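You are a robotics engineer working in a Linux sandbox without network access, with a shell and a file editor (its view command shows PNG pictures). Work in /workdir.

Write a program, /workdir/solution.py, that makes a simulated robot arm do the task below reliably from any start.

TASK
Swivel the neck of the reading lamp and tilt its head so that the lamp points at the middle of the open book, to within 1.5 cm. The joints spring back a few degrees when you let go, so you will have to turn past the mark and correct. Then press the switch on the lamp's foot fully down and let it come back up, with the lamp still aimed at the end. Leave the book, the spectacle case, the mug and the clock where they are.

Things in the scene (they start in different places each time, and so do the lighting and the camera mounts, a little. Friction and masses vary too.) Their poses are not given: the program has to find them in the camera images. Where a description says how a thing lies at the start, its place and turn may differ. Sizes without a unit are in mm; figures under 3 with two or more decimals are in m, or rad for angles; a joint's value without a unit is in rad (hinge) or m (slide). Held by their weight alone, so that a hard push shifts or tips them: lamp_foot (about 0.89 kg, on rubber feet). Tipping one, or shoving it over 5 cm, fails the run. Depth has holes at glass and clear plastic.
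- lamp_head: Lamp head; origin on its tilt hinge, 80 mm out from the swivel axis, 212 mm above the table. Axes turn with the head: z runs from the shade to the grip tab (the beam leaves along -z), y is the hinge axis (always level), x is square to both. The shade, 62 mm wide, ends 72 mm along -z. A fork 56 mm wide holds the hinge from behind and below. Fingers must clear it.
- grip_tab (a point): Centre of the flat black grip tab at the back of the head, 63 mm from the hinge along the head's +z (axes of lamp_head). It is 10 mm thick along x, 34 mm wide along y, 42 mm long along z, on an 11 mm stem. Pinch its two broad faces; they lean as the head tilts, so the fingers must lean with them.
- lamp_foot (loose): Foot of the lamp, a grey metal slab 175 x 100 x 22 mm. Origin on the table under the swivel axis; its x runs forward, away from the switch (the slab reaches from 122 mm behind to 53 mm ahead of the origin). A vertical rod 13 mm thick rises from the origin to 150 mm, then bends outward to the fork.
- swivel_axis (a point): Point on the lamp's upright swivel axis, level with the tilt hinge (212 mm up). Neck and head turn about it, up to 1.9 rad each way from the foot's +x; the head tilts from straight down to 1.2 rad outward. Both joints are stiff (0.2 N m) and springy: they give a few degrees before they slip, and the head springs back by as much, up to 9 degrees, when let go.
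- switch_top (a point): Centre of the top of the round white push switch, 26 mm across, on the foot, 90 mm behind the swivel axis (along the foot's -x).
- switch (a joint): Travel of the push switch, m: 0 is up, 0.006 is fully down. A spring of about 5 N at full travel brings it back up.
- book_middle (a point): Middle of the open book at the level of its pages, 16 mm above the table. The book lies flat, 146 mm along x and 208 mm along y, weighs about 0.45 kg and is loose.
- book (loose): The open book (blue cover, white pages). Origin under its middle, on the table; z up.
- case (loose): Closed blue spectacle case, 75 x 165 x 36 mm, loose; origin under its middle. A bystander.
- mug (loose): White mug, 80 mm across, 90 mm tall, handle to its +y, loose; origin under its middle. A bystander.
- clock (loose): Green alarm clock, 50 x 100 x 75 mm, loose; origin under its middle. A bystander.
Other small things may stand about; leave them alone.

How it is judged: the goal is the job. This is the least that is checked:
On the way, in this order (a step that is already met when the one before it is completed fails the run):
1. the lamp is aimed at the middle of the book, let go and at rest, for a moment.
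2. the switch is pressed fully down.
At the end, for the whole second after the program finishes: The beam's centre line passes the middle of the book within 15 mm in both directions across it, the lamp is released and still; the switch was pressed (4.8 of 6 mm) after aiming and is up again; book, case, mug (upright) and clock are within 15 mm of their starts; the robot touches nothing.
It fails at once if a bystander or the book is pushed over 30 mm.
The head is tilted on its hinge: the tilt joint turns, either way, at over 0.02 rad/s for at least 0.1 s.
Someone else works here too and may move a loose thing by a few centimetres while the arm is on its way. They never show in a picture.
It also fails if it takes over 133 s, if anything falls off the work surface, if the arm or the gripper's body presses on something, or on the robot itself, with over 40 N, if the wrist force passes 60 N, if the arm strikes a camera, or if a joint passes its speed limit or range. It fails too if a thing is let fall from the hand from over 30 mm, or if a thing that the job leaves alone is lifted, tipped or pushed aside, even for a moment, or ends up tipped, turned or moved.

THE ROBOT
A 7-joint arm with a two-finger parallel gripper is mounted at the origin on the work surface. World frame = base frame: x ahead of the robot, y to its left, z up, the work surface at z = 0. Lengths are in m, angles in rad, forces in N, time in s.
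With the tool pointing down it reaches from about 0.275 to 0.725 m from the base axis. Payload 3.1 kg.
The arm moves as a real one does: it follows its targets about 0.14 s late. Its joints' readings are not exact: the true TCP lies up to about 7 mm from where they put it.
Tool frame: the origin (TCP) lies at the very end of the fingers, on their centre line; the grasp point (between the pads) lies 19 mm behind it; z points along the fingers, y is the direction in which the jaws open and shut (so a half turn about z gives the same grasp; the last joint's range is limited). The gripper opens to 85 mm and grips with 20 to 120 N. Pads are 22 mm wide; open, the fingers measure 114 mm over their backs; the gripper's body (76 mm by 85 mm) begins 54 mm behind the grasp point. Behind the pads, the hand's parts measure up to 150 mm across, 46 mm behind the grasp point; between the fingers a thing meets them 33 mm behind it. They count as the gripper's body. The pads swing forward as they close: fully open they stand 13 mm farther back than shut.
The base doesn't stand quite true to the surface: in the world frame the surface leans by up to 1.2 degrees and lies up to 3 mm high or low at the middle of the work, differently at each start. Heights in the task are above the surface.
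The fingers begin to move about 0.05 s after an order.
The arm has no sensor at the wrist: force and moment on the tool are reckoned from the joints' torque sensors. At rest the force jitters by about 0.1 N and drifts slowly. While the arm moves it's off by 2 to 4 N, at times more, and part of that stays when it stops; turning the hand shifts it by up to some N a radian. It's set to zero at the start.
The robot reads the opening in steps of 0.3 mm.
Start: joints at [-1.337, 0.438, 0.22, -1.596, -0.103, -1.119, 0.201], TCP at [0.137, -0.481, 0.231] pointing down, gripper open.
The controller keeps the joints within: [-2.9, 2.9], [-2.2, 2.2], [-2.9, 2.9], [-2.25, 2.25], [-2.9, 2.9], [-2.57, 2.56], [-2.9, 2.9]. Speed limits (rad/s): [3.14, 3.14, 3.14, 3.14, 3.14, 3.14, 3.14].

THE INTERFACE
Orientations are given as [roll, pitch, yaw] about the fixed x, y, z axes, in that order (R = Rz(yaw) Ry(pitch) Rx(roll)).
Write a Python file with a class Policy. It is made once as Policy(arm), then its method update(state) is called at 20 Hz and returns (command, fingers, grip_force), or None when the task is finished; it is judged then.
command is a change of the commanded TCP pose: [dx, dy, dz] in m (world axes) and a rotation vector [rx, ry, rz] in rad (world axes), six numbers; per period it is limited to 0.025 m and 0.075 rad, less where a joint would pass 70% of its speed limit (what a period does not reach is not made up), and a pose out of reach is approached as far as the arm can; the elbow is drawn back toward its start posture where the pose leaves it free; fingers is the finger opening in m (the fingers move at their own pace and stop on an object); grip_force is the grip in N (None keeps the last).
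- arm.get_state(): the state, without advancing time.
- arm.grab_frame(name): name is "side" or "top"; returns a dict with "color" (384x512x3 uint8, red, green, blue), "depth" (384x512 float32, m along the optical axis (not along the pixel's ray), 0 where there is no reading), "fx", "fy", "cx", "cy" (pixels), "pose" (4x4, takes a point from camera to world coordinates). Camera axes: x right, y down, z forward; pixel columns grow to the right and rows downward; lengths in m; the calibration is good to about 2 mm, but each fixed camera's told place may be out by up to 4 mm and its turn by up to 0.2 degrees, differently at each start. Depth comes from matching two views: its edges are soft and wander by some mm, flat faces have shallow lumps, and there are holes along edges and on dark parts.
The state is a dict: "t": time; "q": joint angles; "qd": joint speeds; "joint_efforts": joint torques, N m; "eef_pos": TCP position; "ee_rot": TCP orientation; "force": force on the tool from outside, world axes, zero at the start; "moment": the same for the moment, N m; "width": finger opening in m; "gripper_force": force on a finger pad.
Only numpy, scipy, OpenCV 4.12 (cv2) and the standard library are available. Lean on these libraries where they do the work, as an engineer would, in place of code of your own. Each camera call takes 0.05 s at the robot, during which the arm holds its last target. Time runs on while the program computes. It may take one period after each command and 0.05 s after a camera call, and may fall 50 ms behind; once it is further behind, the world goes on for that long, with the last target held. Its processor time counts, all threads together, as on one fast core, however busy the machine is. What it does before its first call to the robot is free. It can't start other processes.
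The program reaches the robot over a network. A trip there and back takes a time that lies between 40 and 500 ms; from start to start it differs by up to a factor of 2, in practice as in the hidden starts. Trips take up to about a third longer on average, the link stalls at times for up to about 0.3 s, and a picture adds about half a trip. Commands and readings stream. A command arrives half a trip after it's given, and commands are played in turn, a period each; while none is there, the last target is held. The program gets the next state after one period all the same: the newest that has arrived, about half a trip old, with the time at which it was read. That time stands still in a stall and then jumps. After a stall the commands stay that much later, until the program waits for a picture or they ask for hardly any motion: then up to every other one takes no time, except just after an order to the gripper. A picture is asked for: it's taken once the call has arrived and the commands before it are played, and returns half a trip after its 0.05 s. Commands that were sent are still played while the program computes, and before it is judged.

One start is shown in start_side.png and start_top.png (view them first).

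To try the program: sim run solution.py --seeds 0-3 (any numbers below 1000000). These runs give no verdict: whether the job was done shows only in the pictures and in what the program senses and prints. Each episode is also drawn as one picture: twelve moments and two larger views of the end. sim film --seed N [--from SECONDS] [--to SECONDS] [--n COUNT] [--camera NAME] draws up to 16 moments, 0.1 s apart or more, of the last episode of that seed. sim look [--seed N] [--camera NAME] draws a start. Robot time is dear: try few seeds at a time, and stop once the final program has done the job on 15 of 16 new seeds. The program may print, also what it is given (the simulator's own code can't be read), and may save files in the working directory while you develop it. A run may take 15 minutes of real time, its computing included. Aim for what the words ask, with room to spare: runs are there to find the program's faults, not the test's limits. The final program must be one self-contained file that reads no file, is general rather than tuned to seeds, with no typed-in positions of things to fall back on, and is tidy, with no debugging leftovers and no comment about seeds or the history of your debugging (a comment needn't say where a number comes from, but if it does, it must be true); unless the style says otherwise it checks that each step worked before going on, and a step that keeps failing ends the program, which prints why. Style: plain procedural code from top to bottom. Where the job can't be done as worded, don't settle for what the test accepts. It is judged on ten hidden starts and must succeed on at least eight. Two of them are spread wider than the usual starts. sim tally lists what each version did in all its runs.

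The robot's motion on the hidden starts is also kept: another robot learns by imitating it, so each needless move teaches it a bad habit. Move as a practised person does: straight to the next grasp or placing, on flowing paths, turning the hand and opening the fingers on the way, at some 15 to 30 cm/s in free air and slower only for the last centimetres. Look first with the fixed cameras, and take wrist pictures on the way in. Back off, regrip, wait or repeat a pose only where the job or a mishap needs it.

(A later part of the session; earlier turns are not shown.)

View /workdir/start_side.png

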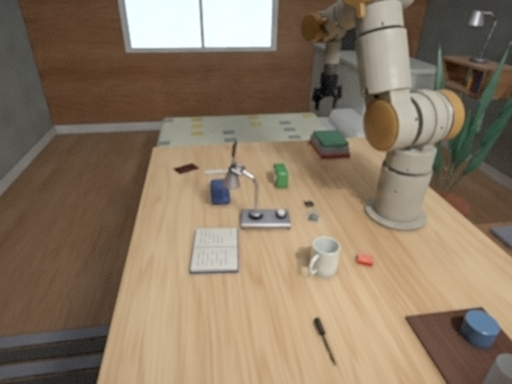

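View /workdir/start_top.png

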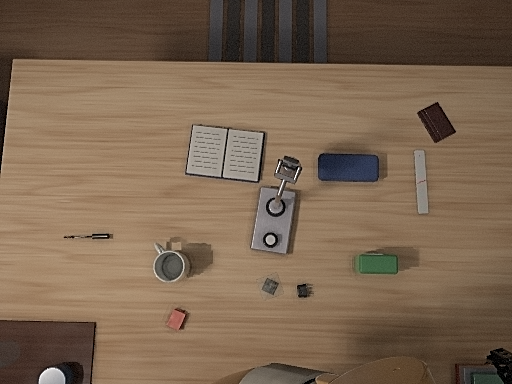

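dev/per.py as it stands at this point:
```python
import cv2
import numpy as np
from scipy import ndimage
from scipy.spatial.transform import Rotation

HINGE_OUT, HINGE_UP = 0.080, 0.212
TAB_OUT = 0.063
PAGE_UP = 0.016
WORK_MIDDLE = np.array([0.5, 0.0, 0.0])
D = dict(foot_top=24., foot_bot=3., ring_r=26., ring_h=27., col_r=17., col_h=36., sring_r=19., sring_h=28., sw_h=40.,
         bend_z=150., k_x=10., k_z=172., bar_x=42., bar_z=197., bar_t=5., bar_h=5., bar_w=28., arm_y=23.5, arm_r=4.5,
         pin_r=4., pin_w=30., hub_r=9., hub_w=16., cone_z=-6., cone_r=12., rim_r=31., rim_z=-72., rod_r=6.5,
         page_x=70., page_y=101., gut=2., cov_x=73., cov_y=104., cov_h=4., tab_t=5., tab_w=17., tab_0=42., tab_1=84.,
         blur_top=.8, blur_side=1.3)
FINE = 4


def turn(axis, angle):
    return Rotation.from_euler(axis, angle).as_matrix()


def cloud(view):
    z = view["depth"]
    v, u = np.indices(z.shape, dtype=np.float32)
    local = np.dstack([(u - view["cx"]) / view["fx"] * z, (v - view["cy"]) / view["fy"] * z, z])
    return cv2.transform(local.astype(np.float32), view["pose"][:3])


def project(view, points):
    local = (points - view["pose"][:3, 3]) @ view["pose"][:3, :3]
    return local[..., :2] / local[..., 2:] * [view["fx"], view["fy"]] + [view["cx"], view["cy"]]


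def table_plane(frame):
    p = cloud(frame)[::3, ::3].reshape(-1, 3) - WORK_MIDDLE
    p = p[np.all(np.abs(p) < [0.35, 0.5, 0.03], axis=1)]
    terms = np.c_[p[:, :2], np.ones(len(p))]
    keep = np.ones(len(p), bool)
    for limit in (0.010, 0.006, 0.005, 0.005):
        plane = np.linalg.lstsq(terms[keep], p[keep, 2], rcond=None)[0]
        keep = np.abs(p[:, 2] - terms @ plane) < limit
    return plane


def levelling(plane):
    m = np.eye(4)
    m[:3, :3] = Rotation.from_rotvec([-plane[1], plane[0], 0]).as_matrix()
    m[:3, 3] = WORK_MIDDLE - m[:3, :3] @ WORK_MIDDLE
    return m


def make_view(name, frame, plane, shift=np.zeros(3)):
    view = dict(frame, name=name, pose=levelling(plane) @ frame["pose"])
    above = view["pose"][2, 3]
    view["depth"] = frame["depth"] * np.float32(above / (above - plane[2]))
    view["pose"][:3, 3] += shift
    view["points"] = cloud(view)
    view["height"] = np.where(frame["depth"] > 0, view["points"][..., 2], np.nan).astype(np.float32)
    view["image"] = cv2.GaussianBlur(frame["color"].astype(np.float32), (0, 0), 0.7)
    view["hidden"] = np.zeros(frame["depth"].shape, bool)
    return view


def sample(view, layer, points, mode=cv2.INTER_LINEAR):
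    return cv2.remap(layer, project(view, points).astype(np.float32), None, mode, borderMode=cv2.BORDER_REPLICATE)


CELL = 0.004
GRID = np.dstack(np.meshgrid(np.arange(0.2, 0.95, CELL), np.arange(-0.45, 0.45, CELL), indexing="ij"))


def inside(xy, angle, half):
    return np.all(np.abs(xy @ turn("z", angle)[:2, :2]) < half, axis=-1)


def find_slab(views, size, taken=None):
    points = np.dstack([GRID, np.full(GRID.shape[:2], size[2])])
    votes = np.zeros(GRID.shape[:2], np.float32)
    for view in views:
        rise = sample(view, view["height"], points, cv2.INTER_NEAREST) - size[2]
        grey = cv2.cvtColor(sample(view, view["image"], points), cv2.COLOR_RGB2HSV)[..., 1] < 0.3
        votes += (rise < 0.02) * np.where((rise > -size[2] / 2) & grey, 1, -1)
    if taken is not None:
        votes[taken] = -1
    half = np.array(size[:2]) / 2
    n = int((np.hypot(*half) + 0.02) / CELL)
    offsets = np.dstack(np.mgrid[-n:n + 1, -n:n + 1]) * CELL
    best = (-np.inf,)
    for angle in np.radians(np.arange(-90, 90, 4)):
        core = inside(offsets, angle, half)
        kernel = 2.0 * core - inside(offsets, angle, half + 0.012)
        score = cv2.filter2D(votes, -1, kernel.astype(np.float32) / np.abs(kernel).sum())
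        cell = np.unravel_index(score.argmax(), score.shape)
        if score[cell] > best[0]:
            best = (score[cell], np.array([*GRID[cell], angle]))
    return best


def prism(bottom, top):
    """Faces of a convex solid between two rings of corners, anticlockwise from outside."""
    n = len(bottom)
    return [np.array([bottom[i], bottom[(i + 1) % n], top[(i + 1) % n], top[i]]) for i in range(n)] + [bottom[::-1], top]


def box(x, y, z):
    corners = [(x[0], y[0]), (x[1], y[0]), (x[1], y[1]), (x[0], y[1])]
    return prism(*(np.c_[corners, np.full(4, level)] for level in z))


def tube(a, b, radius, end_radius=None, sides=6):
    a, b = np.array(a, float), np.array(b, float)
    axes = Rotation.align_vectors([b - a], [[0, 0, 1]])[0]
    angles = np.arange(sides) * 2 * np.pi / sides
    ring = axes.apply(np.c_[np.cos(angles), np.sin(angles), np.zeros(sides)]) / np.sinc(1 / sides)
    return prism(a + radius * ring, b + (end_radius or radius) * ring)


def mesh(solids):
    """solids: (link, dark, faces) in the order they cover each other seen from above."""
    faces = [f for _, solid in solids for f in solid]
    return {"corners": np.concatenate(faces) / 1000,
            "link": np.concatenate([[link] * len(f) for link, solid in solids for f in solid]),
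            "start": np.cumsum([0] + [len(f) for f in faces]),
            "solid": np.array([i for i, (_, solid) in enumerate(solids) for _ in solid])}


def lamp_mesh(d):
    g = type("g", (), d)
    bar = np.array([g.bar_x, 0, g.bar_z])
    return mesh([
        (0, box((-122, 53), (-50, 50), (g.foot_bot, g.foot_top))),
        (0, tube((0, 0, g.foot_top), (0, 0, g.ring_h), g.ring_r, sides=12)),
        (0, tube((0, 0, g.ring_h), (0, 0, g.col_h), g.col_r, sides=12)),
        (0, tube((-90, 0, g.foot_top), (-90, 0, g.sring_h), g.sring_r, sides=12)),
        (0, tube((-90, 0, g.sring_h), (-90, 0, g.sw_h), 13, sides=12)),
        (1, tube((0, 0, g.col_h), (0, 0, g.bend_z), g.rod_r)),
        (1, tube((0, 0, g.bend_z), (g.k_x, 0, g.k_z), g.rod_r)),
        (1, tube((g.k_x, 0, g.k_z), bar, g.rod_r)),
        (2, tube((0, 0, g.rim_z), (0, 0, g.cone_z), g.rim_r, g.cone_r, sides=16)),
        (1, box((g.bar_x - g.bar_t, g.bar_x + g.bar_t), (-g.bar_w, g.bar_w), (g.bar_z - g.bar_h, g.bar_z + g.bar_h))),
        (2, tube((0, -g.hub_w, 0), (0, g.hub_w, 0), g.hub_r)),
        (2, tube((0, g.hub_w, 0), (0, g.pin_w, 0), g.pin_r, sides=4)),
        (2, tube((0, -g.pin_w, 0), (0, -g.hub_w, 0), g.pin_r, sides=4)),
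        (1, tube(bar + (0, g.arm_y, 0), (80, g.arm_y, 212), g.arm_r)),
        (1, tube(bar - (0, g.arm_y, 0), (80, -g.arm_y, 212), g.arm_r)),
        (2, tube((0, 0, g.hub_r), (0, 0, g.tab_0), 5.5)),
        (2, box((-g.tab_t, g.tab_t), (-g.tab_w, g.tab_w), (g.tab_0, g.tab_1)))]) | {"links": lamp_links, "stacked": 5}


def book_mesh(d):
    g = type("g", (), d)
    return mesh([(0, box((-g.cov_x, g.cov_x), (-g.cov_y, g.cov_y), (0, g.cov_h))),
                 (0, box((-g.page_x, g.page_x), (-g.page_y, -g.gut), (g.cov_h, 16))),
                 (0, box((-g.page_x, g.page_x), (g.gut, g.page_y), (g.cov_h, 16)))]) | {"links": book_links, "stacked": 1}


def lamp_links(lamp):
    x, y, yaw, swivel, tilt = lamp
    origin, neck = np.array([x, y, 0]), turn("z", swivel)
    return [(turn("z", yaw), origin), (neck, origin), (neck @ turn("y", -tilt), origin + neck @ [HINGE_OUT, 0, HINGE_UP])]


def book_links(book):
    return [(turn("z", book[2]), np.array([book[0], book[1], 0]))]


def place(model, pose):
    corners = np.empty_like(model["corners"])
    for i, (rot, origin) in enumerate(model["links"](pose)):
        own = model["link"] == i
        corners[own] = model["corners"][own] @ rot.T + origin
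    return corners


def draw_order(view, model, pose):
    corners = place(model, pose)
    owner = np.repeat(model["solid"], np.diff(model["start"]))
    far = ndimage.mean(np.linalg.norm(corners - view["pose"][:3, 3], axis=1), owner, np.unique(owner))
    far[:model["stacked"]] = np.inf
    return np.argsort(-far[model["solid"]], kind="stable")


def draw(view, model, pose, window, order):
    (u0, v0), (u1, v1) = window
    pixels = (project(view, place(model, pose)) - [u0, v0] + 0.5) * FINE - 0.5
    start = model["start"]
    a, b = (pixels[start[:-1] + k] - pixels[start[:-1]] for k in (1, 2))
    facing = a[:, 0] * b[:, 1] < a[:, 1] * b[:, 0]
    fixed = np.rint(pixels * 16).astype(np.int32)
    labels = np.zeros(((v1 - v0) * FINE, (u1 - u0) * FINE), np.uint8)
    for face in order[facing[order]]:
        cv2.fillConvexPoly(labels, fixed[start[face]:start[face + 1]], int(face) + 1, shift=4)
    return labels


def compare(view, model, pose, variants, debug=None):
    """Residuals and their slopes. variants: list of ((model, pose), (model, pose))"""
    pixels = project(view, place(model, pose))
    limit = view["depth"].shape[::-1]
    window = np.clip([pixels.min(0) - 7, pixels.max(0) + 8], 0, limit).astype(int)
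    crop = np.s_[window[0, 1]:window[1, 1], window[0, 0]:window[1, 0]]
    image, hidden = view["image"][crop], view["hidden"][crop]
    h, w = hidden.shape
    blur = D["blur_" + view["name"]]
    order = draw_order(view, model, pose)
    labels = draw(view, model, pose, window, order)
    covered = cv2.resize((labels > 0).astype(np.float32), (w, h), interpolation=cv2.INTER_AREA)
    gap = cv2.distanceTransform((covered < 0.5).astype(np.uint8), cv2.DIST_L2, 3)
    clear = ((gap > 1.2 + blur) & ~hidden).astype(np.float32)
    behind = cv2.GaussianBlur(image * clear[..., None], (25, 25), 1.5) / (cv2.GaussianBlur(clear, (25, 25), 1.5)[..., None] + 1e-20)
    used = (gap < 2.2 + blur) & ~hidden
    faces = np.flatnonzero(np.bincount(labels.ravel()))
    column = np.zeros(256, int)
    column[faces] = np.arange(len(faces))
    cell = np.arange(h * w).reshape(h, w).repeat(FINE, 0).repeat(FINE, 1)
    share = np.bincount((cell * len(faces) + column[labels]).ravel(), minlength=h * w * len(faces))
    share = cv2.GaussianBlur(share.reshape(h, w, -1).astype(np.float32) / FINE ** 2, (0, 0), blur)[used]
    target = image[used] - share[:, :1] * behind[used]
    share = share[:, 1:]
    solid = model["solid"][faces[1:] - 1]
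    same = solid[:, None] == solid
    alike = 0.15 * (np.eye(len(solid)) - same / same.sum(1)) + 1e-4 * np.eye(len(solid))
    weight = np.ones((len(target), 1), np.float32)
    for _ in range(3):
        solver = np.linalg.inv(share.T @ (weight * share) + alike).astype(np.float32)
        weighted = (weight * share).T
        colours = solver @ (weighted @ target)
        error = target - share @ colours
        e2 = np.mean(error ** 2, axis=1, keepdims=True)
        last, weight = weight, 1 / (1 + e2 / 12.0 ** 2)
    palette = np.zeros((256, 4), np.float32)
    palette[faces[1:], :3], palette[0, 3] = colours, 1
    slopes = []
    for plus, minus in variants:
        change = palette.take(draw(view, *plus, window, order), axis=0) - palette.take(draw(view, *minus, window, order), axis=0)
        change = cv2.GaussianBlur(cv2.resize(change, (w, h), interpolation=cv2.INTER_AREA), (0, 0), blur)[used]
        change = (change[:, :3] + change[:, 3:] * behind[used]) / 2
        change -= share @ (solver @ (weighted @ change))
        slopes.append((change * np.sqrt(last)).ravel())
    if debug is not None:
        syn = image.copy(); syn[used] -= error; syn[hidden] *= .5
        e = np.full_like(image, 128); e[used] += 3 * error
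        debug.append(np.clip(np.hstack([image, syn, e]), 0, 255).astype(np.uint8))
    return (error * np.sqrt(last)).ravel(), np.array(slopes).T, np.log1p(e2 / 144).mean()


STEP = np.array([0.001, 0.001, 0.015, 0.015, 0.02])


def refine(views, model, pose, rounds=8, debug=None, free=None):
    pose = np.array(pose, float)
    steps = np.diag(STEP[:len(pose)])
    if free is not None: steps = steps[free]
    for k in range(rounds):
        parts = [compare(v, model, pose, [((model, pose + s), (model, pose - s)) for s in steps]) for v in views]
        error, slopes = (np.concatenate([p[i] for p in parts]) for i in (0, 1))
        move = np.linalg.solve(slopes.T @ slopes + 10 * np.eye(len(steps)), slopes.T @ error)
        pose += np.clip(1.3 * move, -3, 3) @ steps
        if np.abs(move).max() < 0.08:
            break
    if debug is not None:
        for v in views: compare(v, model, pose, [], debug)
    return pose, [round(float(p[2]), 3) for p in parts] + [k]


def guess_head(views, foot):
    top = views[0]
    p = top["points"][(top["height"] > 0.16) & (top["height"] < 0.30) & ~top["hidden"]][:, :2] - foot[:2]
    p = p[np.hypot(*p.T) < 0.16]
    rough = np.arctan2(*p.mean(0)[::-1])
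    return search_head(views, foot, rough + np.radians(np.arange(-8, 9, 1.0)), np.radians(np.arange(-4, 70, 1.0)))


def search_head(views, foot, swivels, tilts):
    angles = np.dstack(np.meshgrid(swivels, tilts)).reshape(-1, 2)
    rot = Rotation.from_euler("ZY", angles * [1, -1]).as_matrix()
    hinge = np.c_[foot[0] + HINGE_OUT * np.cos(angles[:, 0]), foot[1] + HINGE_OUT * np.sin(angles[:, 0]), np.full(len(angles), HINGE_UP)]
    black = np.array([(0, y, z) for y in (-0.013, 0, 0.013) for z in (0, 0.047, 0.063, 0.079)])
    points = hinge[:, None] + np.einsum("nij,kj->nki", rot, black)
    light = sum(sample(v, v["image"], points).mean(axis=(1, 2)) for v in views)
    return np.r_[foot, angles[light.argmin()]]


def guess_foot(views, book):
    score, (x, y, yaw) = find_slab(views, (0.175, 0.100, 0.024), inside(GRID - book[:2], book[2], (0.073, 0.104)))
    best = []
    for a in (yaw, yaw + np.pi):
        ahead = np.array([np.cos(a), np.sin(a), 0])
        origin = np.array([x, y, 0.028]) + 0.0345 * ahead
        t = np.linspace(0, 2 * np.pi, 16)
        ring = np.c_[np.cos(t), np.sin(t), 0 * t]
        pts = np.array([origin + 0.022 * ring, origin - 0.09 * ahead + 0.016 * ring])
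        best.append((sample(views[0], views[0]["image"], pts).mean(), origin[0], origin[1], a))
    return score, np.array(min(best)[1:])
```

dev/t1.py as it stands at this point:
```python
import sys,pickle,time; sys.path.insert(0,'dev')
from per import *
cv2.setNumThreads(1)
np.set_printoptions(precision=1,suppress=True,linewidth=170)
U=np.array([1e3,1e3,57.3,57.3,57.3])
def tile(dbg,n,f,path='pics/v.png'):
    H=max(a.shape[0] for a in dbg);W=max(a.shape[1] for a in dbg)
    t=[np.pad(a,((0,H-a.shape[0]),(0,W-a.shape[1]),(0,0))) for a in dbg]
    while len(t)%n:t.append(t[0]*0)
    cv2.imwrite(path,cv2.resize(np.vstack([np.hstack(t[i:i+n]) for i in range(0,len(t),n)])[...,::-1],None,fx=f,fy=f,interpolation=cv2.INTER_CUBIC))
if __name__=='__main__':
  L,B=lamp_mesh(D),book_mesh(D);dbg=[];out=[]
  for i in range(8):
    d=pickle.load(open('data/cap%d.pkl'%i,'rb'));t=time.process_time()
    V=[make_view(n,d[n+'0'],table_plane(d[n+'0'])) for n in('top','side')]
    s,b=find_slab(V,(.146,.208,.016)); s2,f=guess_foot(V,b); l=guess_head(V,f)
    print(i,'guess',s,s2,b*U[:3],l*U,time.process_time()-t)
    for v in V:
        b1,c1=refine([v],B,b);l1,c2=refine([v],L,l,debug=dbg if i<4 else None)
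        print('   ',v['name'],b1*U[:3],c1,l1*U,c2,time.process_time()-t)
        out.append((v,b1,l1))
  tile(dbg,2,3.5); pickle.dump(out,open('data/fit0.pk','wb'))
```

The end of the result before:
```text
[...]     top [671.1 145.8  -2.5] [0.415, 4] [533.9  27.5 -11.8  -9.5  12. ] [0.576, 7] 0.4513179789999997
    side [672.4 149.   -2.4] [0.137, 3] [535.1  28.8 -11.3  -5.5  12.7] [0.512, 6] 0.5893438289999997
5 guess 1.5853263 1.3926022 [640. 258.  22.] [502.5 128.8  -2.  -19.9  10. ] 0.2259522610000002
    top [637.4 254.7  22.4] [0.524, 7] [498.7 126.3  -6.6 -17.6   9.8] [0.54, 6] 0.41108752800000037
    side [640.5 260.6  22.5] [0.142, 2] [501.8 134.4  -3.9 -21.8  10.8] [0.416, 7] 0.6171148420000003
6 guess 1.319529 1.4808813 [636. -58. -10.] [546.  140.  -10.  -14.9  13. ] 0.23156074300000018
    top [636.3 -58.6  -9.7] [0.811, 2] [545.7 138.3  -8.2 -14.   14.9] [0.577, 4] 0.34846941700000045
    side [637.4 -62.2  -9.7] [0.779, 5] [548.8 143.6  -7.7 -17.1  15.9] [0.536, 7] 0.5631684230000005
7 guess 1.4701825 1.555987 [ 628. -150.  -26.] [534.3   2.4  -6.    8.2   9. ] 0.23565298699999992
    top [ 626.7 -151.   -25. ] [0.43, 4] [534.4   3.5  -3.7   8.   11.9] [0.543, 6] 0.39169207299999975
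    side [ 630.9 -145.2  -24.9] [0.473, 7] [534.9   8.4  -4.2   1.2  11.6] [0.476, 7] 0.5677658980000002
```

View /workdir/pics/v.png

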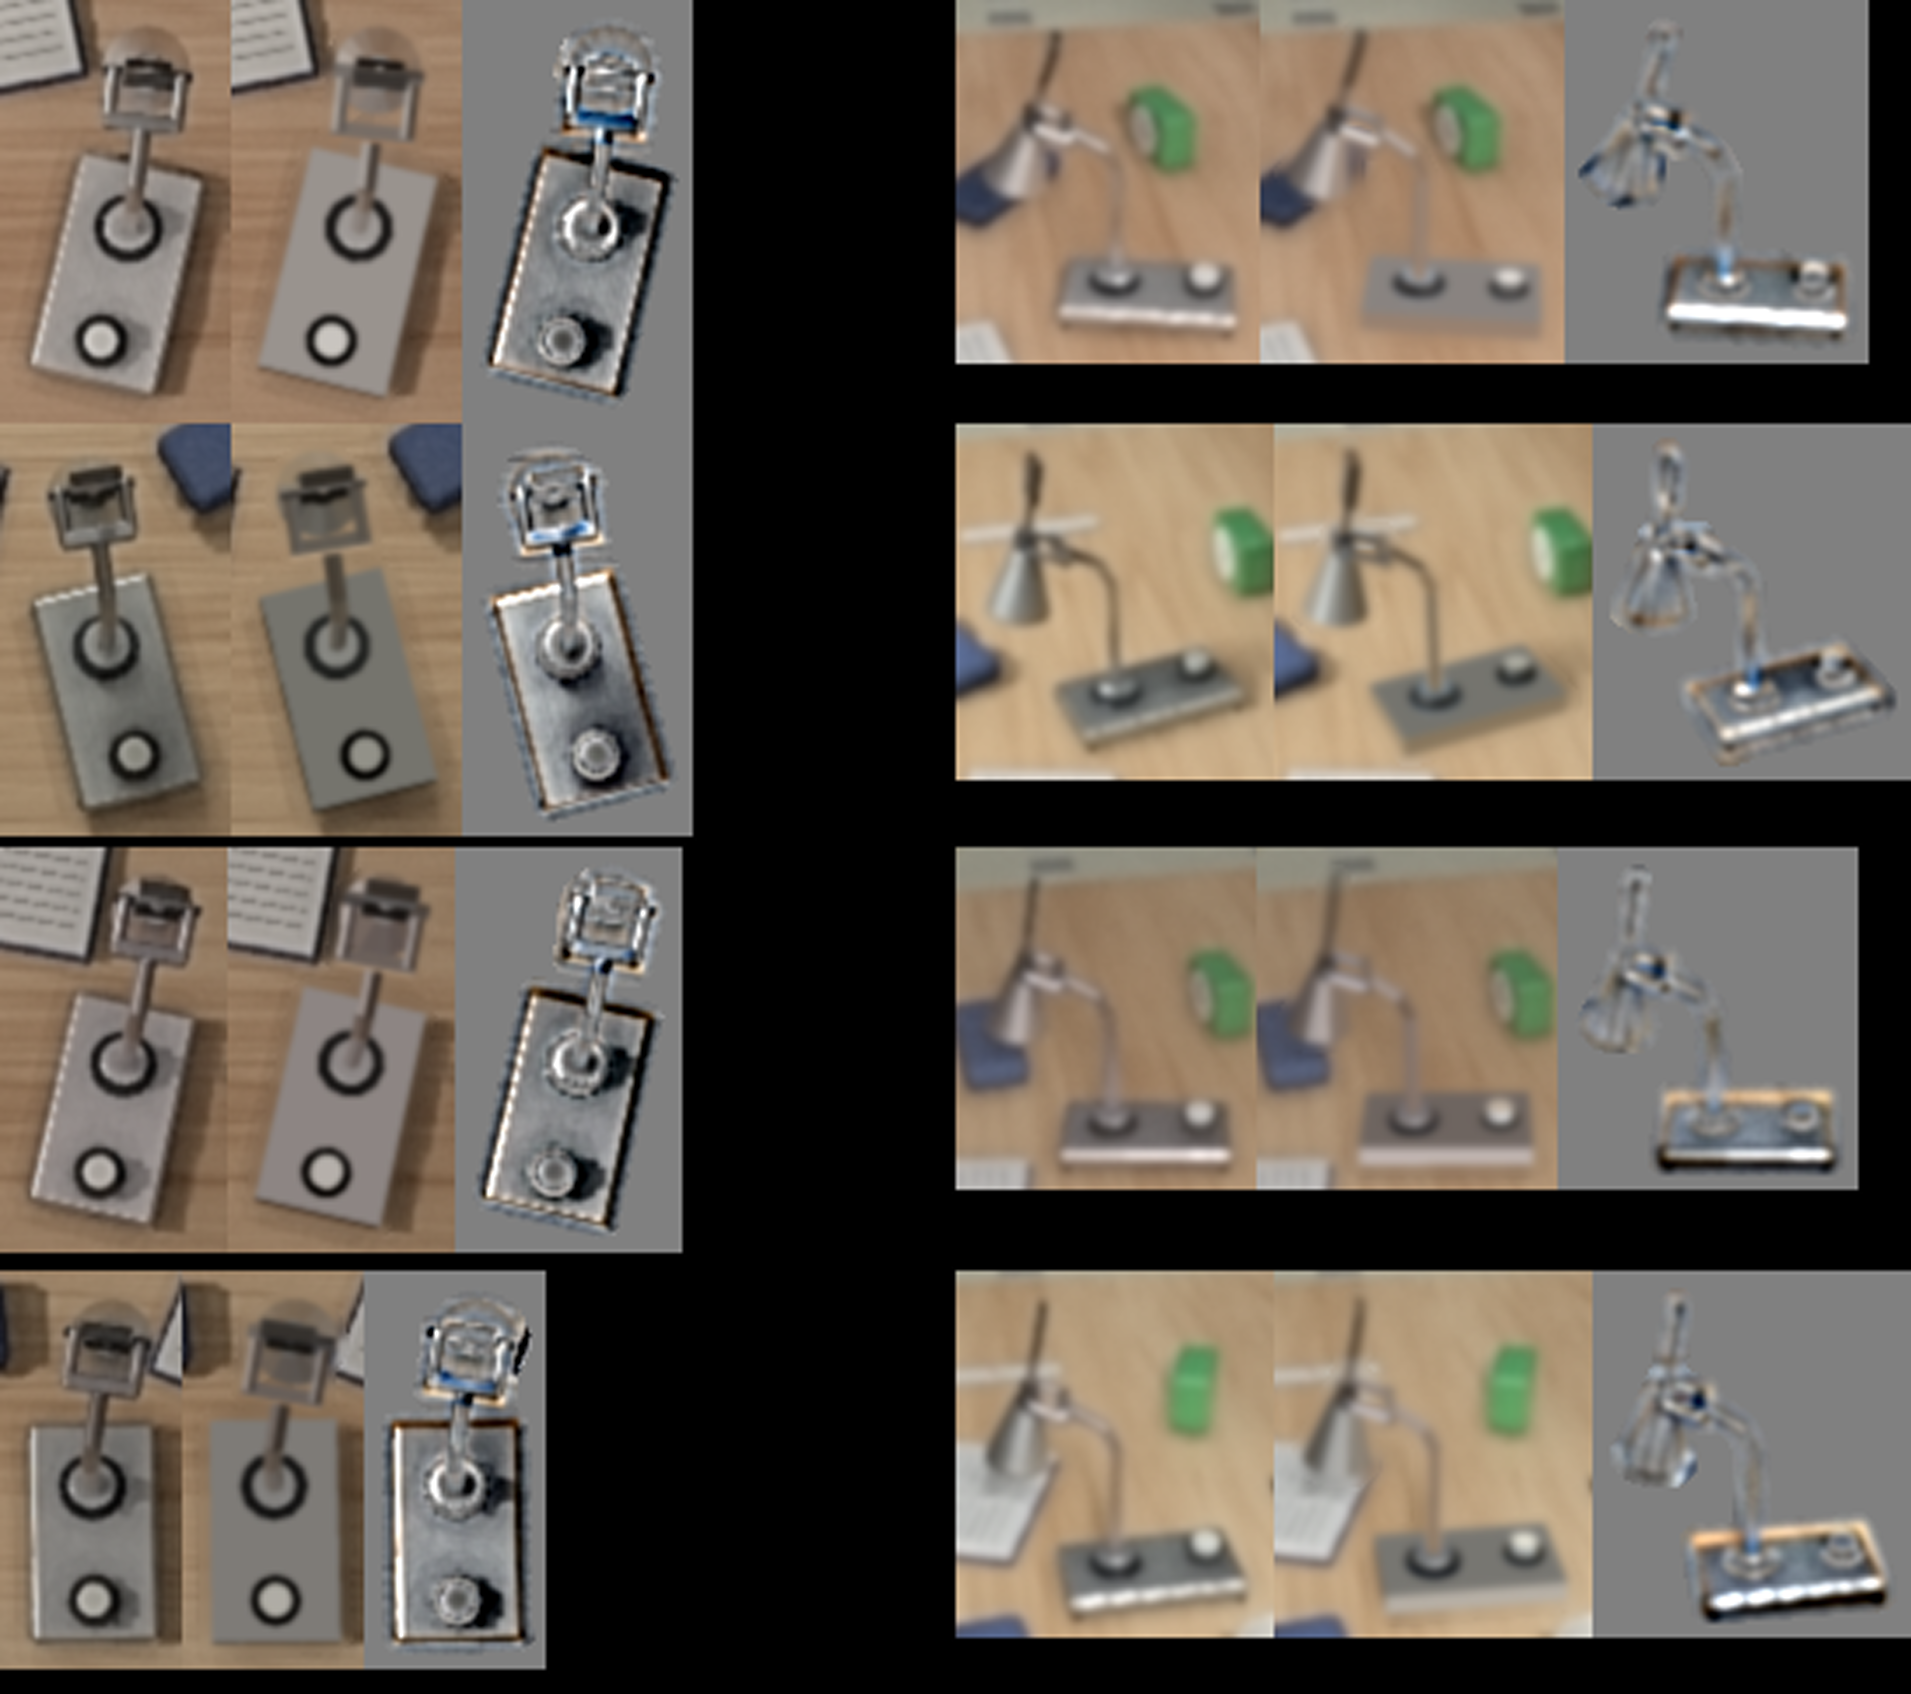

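```bash
cd /workdir; python3 - <<'E'
s=open('dev/per.py').read()
s=s.replace("foot_top=24., foot_bot=3.,","foot_top=22., foot_bot=5., ins=.5, bev=2., skirt=1., arm_z=212., rod_x=46., rod_z=197.,").replace("bar_x=42., bar_z=197.","bar_x=48., bar_z=197.").replace("ring_h=27","ring_h=25")
s=s.replace("""        (0, box((-122, 53), (-50, 50), (g.foot_bot, g.foot_top))),""","""        (0, prism(rim(-g.skirt, 0), rim(g.ins, g.foot_bot))),
        (0, prism(rim(g.ins, g.foot_bot), rim(g.ins, g.foot_top - g.bev))),
        (0, prism(rim(g.ins, g.foot_top - g.bev), rim(g.ins + g.bev, g.foot_top))),""")
s=s.replace("""    bar = np.array([g.bar_x""","""    rim = lambda i, z: np.array([(-122 + i, -50 + i, z), (53 - i, -50 + i, z), (53 - i, 50 - i, z), (-122 + i, 50 - i, z)])
    bar = np.array([g.bar_x""").replace('"stacked": 5','"stacked": 7').replace("tube((g.k_x, 0, g.k_z), bar,","tube((g.k_x, 0, g.k_z), (g.rod_x, 0, g.rod_z),")
s=s.replace("FINE = 4","import os,json\nif os.path.exists('/workdir/data/dims.json'): D.update(json.load(open('/workdir/data/dims.json')))\nFINE = 4")
open('dev/per.py','w').write(s)
E
cat > dev/dims.py <<'E'
# scenes: list of dict(views=[top,side], pose=np.array, shift=np.array(2))
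from t1 import *
import per,json
from multiprocessing import Pool
def work(a):
    i,pose,shift,d,keys,kind=a; D.update(d); mk=lamp_mesh if kind=='lamp' else book_mesh
    M=mk(d); MM=[(mk({**d,k:d[k]+.7}),mk({**d,k:d[k]-.7})) for k in keys]
    n=len(pose);S=np.diag(STEP[:n]);E=[];J=[];C=[]
    for j,v in enumerate(SC[i]['views']):
        p=pose.copy(); p[:2]+=shift*j
        e,s,c=compare(v,M,p,[((M,p+x),(M,p-x)) for x in S]+[((a,p),(b,p)) for a,b in MM])
        E.append(e);J.append(np.c_[s[:,:n],s[:,:2]*j,s[:,n:]]);C.append(c)
    E=np.concatenate(E);J=np.concatenate(J).astype(float); return J.T@J,J.T@E,C
def run(scenes,keys,kind,iters=14):
    global SC; SC=scenes; n=len(scenes[0]['pose']);m=n+2;N=len(scenes)*m+len(keys)
    with Pool(4) as P:
      for it in range(iters):
        R=P.map(work,[(i,s['pose'],s['shift'],dict(D),keys,kind) for i,s in enumerate(scenes)])
        H=np.eye(N)*100;g=np.zeros(N)
        for i,(h,b,c) in enumerate(R):
            ix=np.r_[i*m:(i+1)*m,N-len(keys):N];H[np.ix_(ix,ix)]+=h;g[ix]+=b
        x=np.clip(1.3*np.linalg.solve(H,g),-2,2)
        for i,s in enumerate(scenes): s['pose']=s['pose']+x[i*m:i*m+n]*STEP[:n]; s['shift']=s['shift']+x[i*m+n:i*m+m]*.001
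        for k,dx in zip(keys,x[N-len(keys):]): D[k]=round(D[k]+.7*dx,2)
        print(it,np.mean([r[2] for r in R],0)*1000)
    print({k:float(D[k]) for k in keys}); json.dump(D,open('data/dims.json','w'))
BK='page_x page_y gut cov_x cov_y cov_h'.split()
LK=[k for k in D if k not in BK and not k.startswith('blur') and k not in('foot_top',)]
if __name__=='__main__':
    o=pickle.load(open('data/fit0.pk','rb'))
    sc=[dict(views=[a[0],b[0]],pose=a[2],shift=b[2][:2]-a[2][:2]) for a,b in zip(o[::2],o[1::2])]
    run(sc,LK,'lamp',20)
    L=lamp_mesh(D)
    for j,n in enumerate(('top','side')):
        old=D['blur_'+n]
        for b in(.5,.6,.7,.8,.9,1,1.1,1.2,1.3,1.4):
            D['blur_'+n]=b; print(n,b,np.mean([(compare(s['views'][j],L,s['pose']+np.r_[s['shift']*j,0,0,0],[])[0]**2).sum() for s in sc]))
        D['blur_'+n]=old
    sc=[dict(views=[a[0],b[0]],pose=a[1],shift=b[1][:2]-a[1][:2]) for a,b in zip(o[::2],o[1::2])]
    run(sc,BK,'book',8)
E
export OMP_NUM_THREADS=1 OPENBLAS_NUM_THREADS=1; python3 dev/t1.py >/dev/null; time python3 dev/dims.py; python3 dev/t1.py
```

View /workdir/pics/v.png

```text
0 [462.6 232.7]
1 [399.2 204. ]
2 [375.1 192.3]
3 [366.6 185.8]
4 [367.4 184.5]
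5 [365.8 185.9]
6 [366.  185.3]
7 [366.3 186.2]
8 [366.9 185. ]
9 [366.6 185.1]
10 [366.6 184.7]
11 [366.5 183.4]
12 [366.6 183.5]
13 [366.5 184.3]
14 [366.8 182. ]
15 [366.6 180.6]
16 [366.6 180.3]
17 [366.4 179.9]
18 [365.9 180.2]
19 [366.3 179.6]
{'foot_bot': 13.43, 'ins': 2.76, 'bev': 2.5, 'skirt': 4.3, 'arm_z': 212.0, 'rod_x': 47.34, 'rod_z': 193.7, 'ring_r': 26.24, 'ring_h': 27.81, 'col_r': 18.99, 'col_h': 32.29, 'sring_r': 20.65, 'sring_h': 32.67, 'sw_h': 41.76, 'bend_z': 143.68, 'k_x': 10.9, 'k_z': 172.68, 'bar_x': 49.58, 'bar_z': 198.79, 'bar_t': 5.52, 'bar_h': 4.05, 'bar_w': 26.28, 'arm_y': 23.03, 'arm_r': 3.75, 'pin_r': 2.32, 'pin_w': 29.9, 'hub_r': 8.29, 'hub_w': 16.05, 'cone_z': -14.57, 'cone_r': 13.2, 'rim_r': 31.14, 'rim_z': -70.63, 'rod_r': 6.19, 'tab_t': 2.83, 'tab_w': 16.03, 'tab_0': 43.12, 'tab_1': 82.12}
top 0.5 427792.06
top 0.6 405842.28
top 0.7 400988.88
top 0.8 416615.2
top 0.9 423748.8
top 1 436461.7
top 1.1 455173.44
top 1.2 476481.4
top 1.3 495421.25
top 1.4 514989.25
side 0.5 282479.0
side 0.6 252683.36
side 0.7 229379.22
side 0.8 227089.97
side 0.9 206693.62
side 1 190128.89
side 1.1 179928.5
side 1.2 178219.94
side 1.3 178561.94
side 1.4 185115.3
0 [537.1 298.7]
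1 [495.3 288.6]
2 [478.9 280.4]
3 [463.5 277. ]
4 [462.4 272.9]
5 [459.8 272.2]
6 [457.2 271.4]
7 [457.1 270.6]
{'page_x': 68.75, 'page_y': 99.87, 'gut': 1.82, 'cov_x': 72.25, 'cov_y': 102.9, 'cov_h': 8.49}
0 guess 1.6488023 1.5434356 [688. 122.  10.] [513.5 -22.3 -14.   -9.3  17. ] 0.25571379499999997
    top [690.6 121.3  10.9] [0.433, 4] [514.  -25.  -13.9  -6.6  15.6] [0.374, 3] 0.403281912
    side [684.  119.9  11.1] [0.093, 4] [508.2 -27.4 -13.7  -5.7  15.3] [0.137, 7] 0.606658691
1 guess 1.6119463 1.5617243 [664. 190. -14.] [557.5   2.3  14.    4.1  11. ] 0.23739435100000006
    top [664.5 192.2 -14.2] [0.398, 1] [555.4  -1.4  13.1   8.1   9.7] [0.461, 5] 0.39658538099999996
    side [667.1 184.1 -14.3] [0.132, 6] [558.4  -7.6  13.2   6.9  10.3] [0.174, 7] 0.6172966010000001
2 guess 1.5704426 1.5160025 [740.  50. -10.] [565.5 -66.3 -14.  -11.7   8. ] 0.24248100100000003
    top [739.4  48.3  -9.7] [0.388, 3] [563.7 -68.  -12.2  -9.8   8.6] [0.34, 3] 0.3704517439999999
    side [743.1  50.4  -9.4] [0.088, 2] [567.3 -67.3 -11.5  -9.9   9.2] [0.11, 7] 0.5379581529999997
3 guess 1.5282177 1.4847502 [ 648. -122.  -18.] [514.5  39.2   2.   -9.5   8. ] 0.23251309200000003
    top [ 648.9 -126.4  -19.9] [0.578, 3] [518.8  36.9   2.4  -8.5   9.7] [0.348, 4] 0.37291394600000016
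    side [ 647.4 -121.9  -20.6] [0.386, 7] [517.4  39.7   1.9 -10.   10.1] [0.186, 4] 0.5640701269999999
4 guess 1.5245436 1.3771873 [672. 150.  -6.] [534.   32.  -10.  -13.7  13. ] 0.2682760489999998
    top [671.3 145.4  -2.5] [0.373, 6] [533.3  27.2 -11.7  -9.3  12.9] [0.334, 4] 0.4172146510000001
    side [672.6 152.1  -2.4] [0.111, 3] [534.9  33.5 -11.6  -7.7  13.3] [0.219, 6] 0.5637022059999999
5 guess 1.5853263 1.3926022 [640. 258.  22.] [502.5 128.8  -2.  -19.9  10. ] 0.2346964869999999
    top [637.6 254.2  22.3] [0.441, 5] [498.1 125.7  -6.2 -17.1   8.6] [0.404, 4] 0.38862832299999983
    side [639.4 258.9  22.5] [0.128, 4] [500.1 126.7  -6.1 -16.6   9.8] [0.227, 6] 0.5770158719999996
6 guess 1.319529 1.4808813 [636. -58. -10.] [546.  140.  -10.  -14.9  13. ] 0.23313443300000003
    top [637.1 -58.8  -9.6] [0.716, 5] [545.3 138.   -7.8 -13.2  15.3] [0.371, 4] 0.38523885199999963
    side [638.  -59.1 -10.7] [0.77, 4] [547.4 137.2  -7.7 -13.3  14.8] [0.192, 5] 0.5433963620000002
7 guess 1.4701825 1.555987 [ 628. -150.  -26.] [534.3   2.4  -6.    8.2   9. ] 0.23342897699999998
    top [ 628.4 -151.6  -25.1] [0.338, 2] [534.8   3.2  -3.4   8.5  12. ] [0.297, 3] 0.3368534089999997
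    side [ 628.2 -152.2  -25.2] [0.446, 7] [533.3   2.1  -3.5   7.8  11.7] [0.174, 7] 0.5193666190000004

real	0m16.702s
user	0m55.579s
sys	0m1.264s
```

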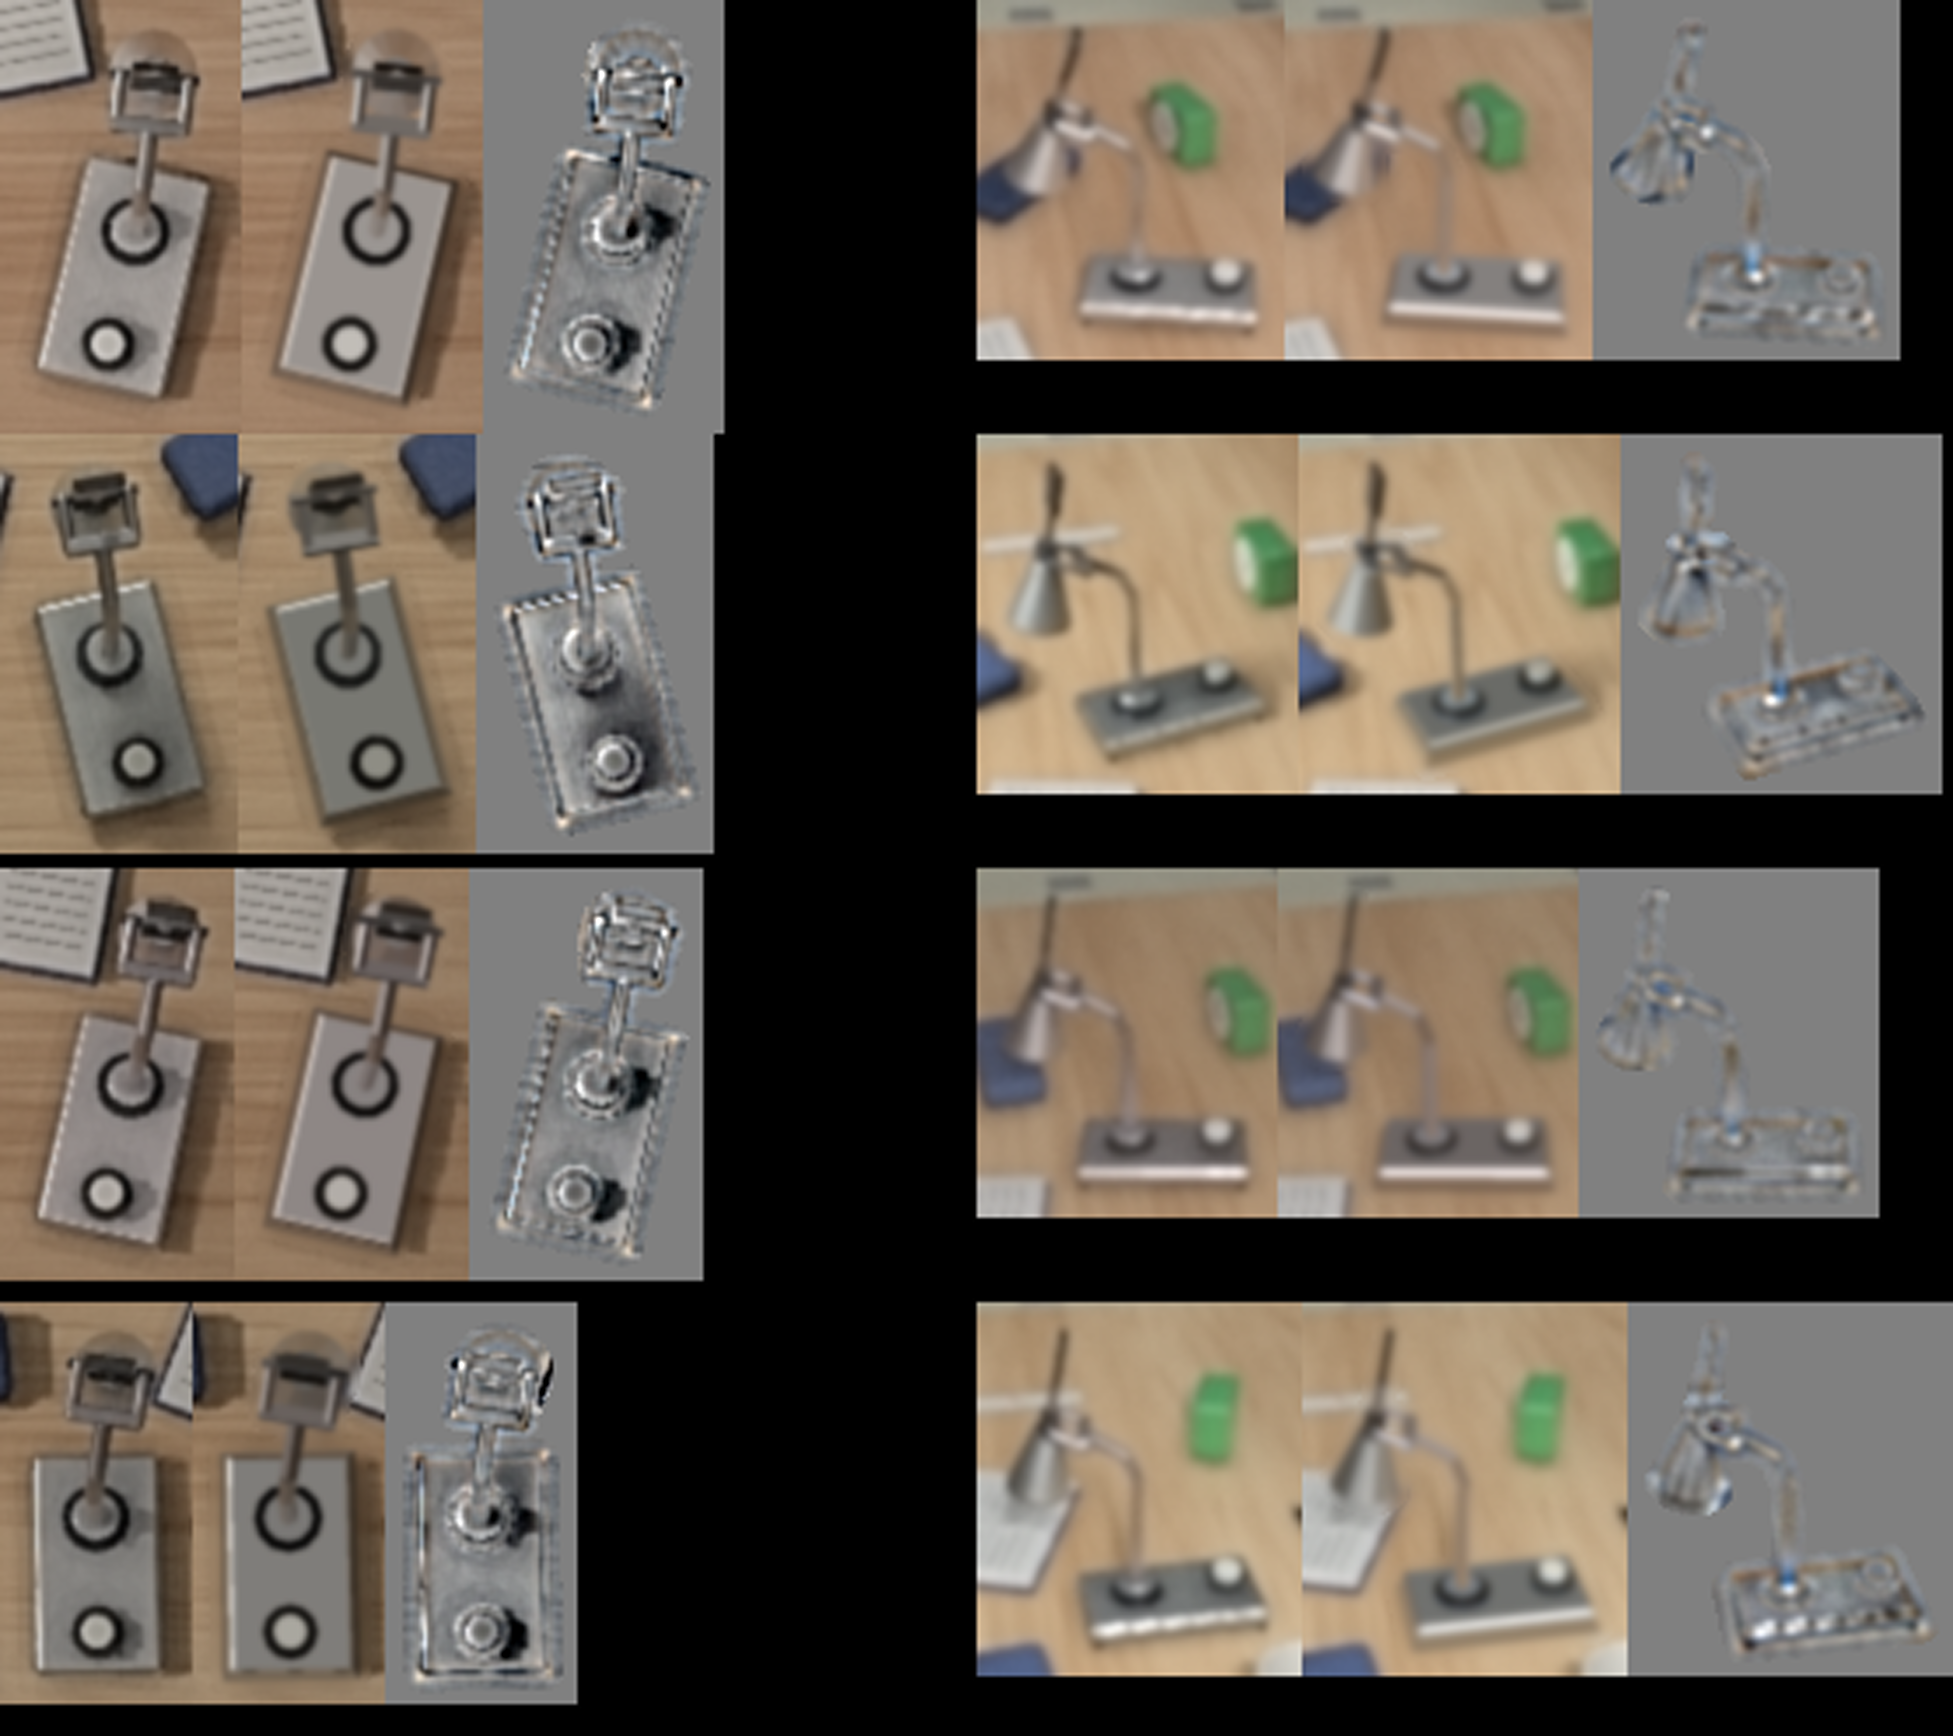

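```bash
cd /workdir; cat > dev/exp1.py <<'E'
import sys,pickle,os; sys.path.insert(0,'/workdir/dev')
from per import *
np.set_printoptions(precision=1,suppress=True,linewidth=170)
U=np.array([1e3,1e3,57.3,57.3,57.3])
L,B=lamp_mesh(D),book_mesh(D)
LOG=dict(steps=[],pics=[])
def ease(s): return s**3*(10-15*s+6*s*s)
def step(R,pos,rot):
    c=np.r_[pos-R['pos'],Rotation.from_matrix(rot@R['rot'].T).as_rotvec()]; R['pos'],R['rot']=pos,rot
    LOG['steps'].append(dict(R['st'],cpos=pos,crot=rot,tag=R['tag'],cw=R['w']))
    yield c,R['w'],R['f']
def follow(R,path,T):
    n=int(np.ceil(T*20))
    for i in range(1,n+1): yield from step(R,*path(ease(i/n)))
def hold(R,T):
    for _ in range(int(T*20)): yield from step(R,R['pos'],R['rot'])
def move(R,pos,rot,T,via=None):
    p0,r0=R['pos'],R['rot']; rv=Rotation.from_matrix(rot@r0.T).as_rotvec()
    if rv[2]<-2: rv=rv-2*np.pi*rv/np.linalg.norm(rv)
    m=(p0+pos)/2 if via is None else via
    yield from follow(R,lambda s:((1-s)**2*p0+2*s*(1-s)*m+s*s*pos,Rotation.from_rotvec(rv*s).as_matrix()@r0),T)
def pics(R,arm,tag,**kw):
    f={n:arm.grab_frame(n) for n in('top','side')}; LOG['pics'].append(dict(f,tag=tag,st=arm.get_state(),**kw)); return f
def run(R,arm):
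    st=R['st'];R.update(pos=st['eef_pos'].copy(),rot=Rotation.from_euler('xyz',st['ee_rot']).as_matrix(),w=.045,f=40,tag='go')
    f=pics(R,arm,'start'); pl={n:table_plane(f[n]) for n in f}
    V=[make_view(n,f[n],pl[n]) for n in f]
    s,b=find_slab(V,(.146,.208,.016)); s2,ft=guess_foot(V,b); l=guess_head(V,ft)
    b=refine(V[:1],B,b)[0]; lt=refine(V[:1],L,l)[0]; ls=refine(V[1:],L,lt)[0]; l=(lt+ls)/2; b[:2]+=(l-lt)[:2]
    W=np.linalg.inv(levelling((pl['top']+pl['side'])/2))
    d=b[:2]-l[:2]; goal=np.array([np.arctan2(d[1],d[0]),np.arctan2(np.hypot(*d)-.08,.196)])
    print('lamp',l*U,'goal',goal*57.3)
    sg=1 if goal[0]>l[3] else -1
    G=np.array([[0,-sg,0],[-sg,0,0],[0,0,-1.]])
    def hand(a,back=0):
        r,o=lamp_links(np.r_[l[:3],a])[2]
        return W[:3,:3]@(o+r[:,2]*(.066-.019+back))+W[:3,3],W[:3,:3]@r@G
    LOG.update(W=W,l=l,b=b,G=G)
    p,r=hand(l[3:],.065); via=(R['pos']+p)/2+[.08,-.03,.12]
    yield from move(R,p,r,4.2,via); yield from hold(R,.3)
    pics(R,arm,'hover',a=l[3:]); R['tag']='down'
    yield from move(R,*hand(l[3:]),.9); yield from hold(R,.8)
    R['w']=0;R['tag']='close'; yield from hold(R,1.5)
    pics(R,arm,'grip',a=l[3:])
    a1=goal+np.sign(goal-l[3:])*np.radians(5); R['tag']='turn'; print('to',a1*57.3)
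    yield from follow(R,lambda s:hand(l[3:]+s*(a1-l[3:])),2.5); R['tag']='held';yield from hold(R,1.0)
    pics(R,arm,'held',a=a1)
    R['w']=.045;R['tag']='open'; yield from hold(R,1.5)
    pics(R,arm,'open',a=goal); R['tag']='back'
    yield from move(R,*hand(a1,.065),.8); yield from hold(R,.2)
    pics(R,arm,'back',a=goal)
    p=R['pos'].copy(); p[:2]=[.3,-sg*.3]; p[2]=.36
    down=lambda y: turn('z',y)@G
    yield from move(R,p,down(-sg*.3),2.4); yield from hold(R,.2)
    f=pics(R,arm,'away',a=goal); V=[make_view(n,f[n],pl[n]) for n in f]
    l2=guess_head(V,lt[:3]); a=refine(V[:1],L,l2)[0]; c=refine(V[1:],L,a+np.r_[(ls-lt)[:2],0,0,0])[0]; print(lt*U,ls*U,'\n',a*U,c*U); l2=(a+c)/2
    sw=W[:3,:3]@(np.r_[l2[:2],.042]+turn('z',l2[2])@[-.09,0,0])+W[:3,3]; LOG['sw']=sw
    R['w']=0;R['tag']='tosw'; r=down(l2[2]+sg*np.pi/2)
    yield from move(R,sw+[0,0,.02],r,3.,sw+[-.03,0,.3]); yield from hold(R,.8)
    pics(R,arm,'switch',a=goal); yield from hold(R,.2)
    f0=R['st']['force'][2]; R['tag']='press'
    while R['pos'][2]>sw[2]-.014 and R['st']['force'][2]-f0<9: yield from step(R,R['pos']-[0,0,.0003],r)
    R['tag']='pressed'; yield from hold(R,.8); R['tag']='up'
    yield from move(R,sw+[0,0,.04],r,.8); yield from hold(R,.5)
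    pics(R,arm,'end',a=goal)
    i=len([f for f in os.listdir('/workdir/data') if f.startswith('exp')])
    pickle.dump(LOG,open('/workdir/data/exp%d.pkl'%i,'wb'))
class Policy:
    def __init__(s,arm): s.R={}; s.g=run(s.R,arm)
    def update(s,st): s.R['st']=st; return next(s.g,None)
E
sim run dev/exp1.py --seeds 0; ls pics
```

```text
seed 0: stopped at 37.97 s: the force at the wrist passed 60 N (37.97 s, 0.95 s of it while the program computed)
  peaks (forces smoothed over 0.04 s; joint_speed as a share of its limit): {'wrist_N': 60.22, 'joint_speed': 0.58}
  printed:
    lamp [511.1 -26.1 -13.8  -6.2  15.5] goal [39.6 37.3]
    to [44.6 42.3]
    [514.  -25.  -13.9  -6.6  15.6] [508.2 -27.3 -13.7  -5.8  15.3] 
     [521.8 -22.7  -8.5  36.   35. ] [516.  -24.6  -8.3  38.5  34.8]
seed 0 drawn, picture: /workdir/pics/film_9_0.png
1 run
film_9_0.png
look_1.png
s.png
t.png
v.png
```

View /workdir/pics/film_9_0.png

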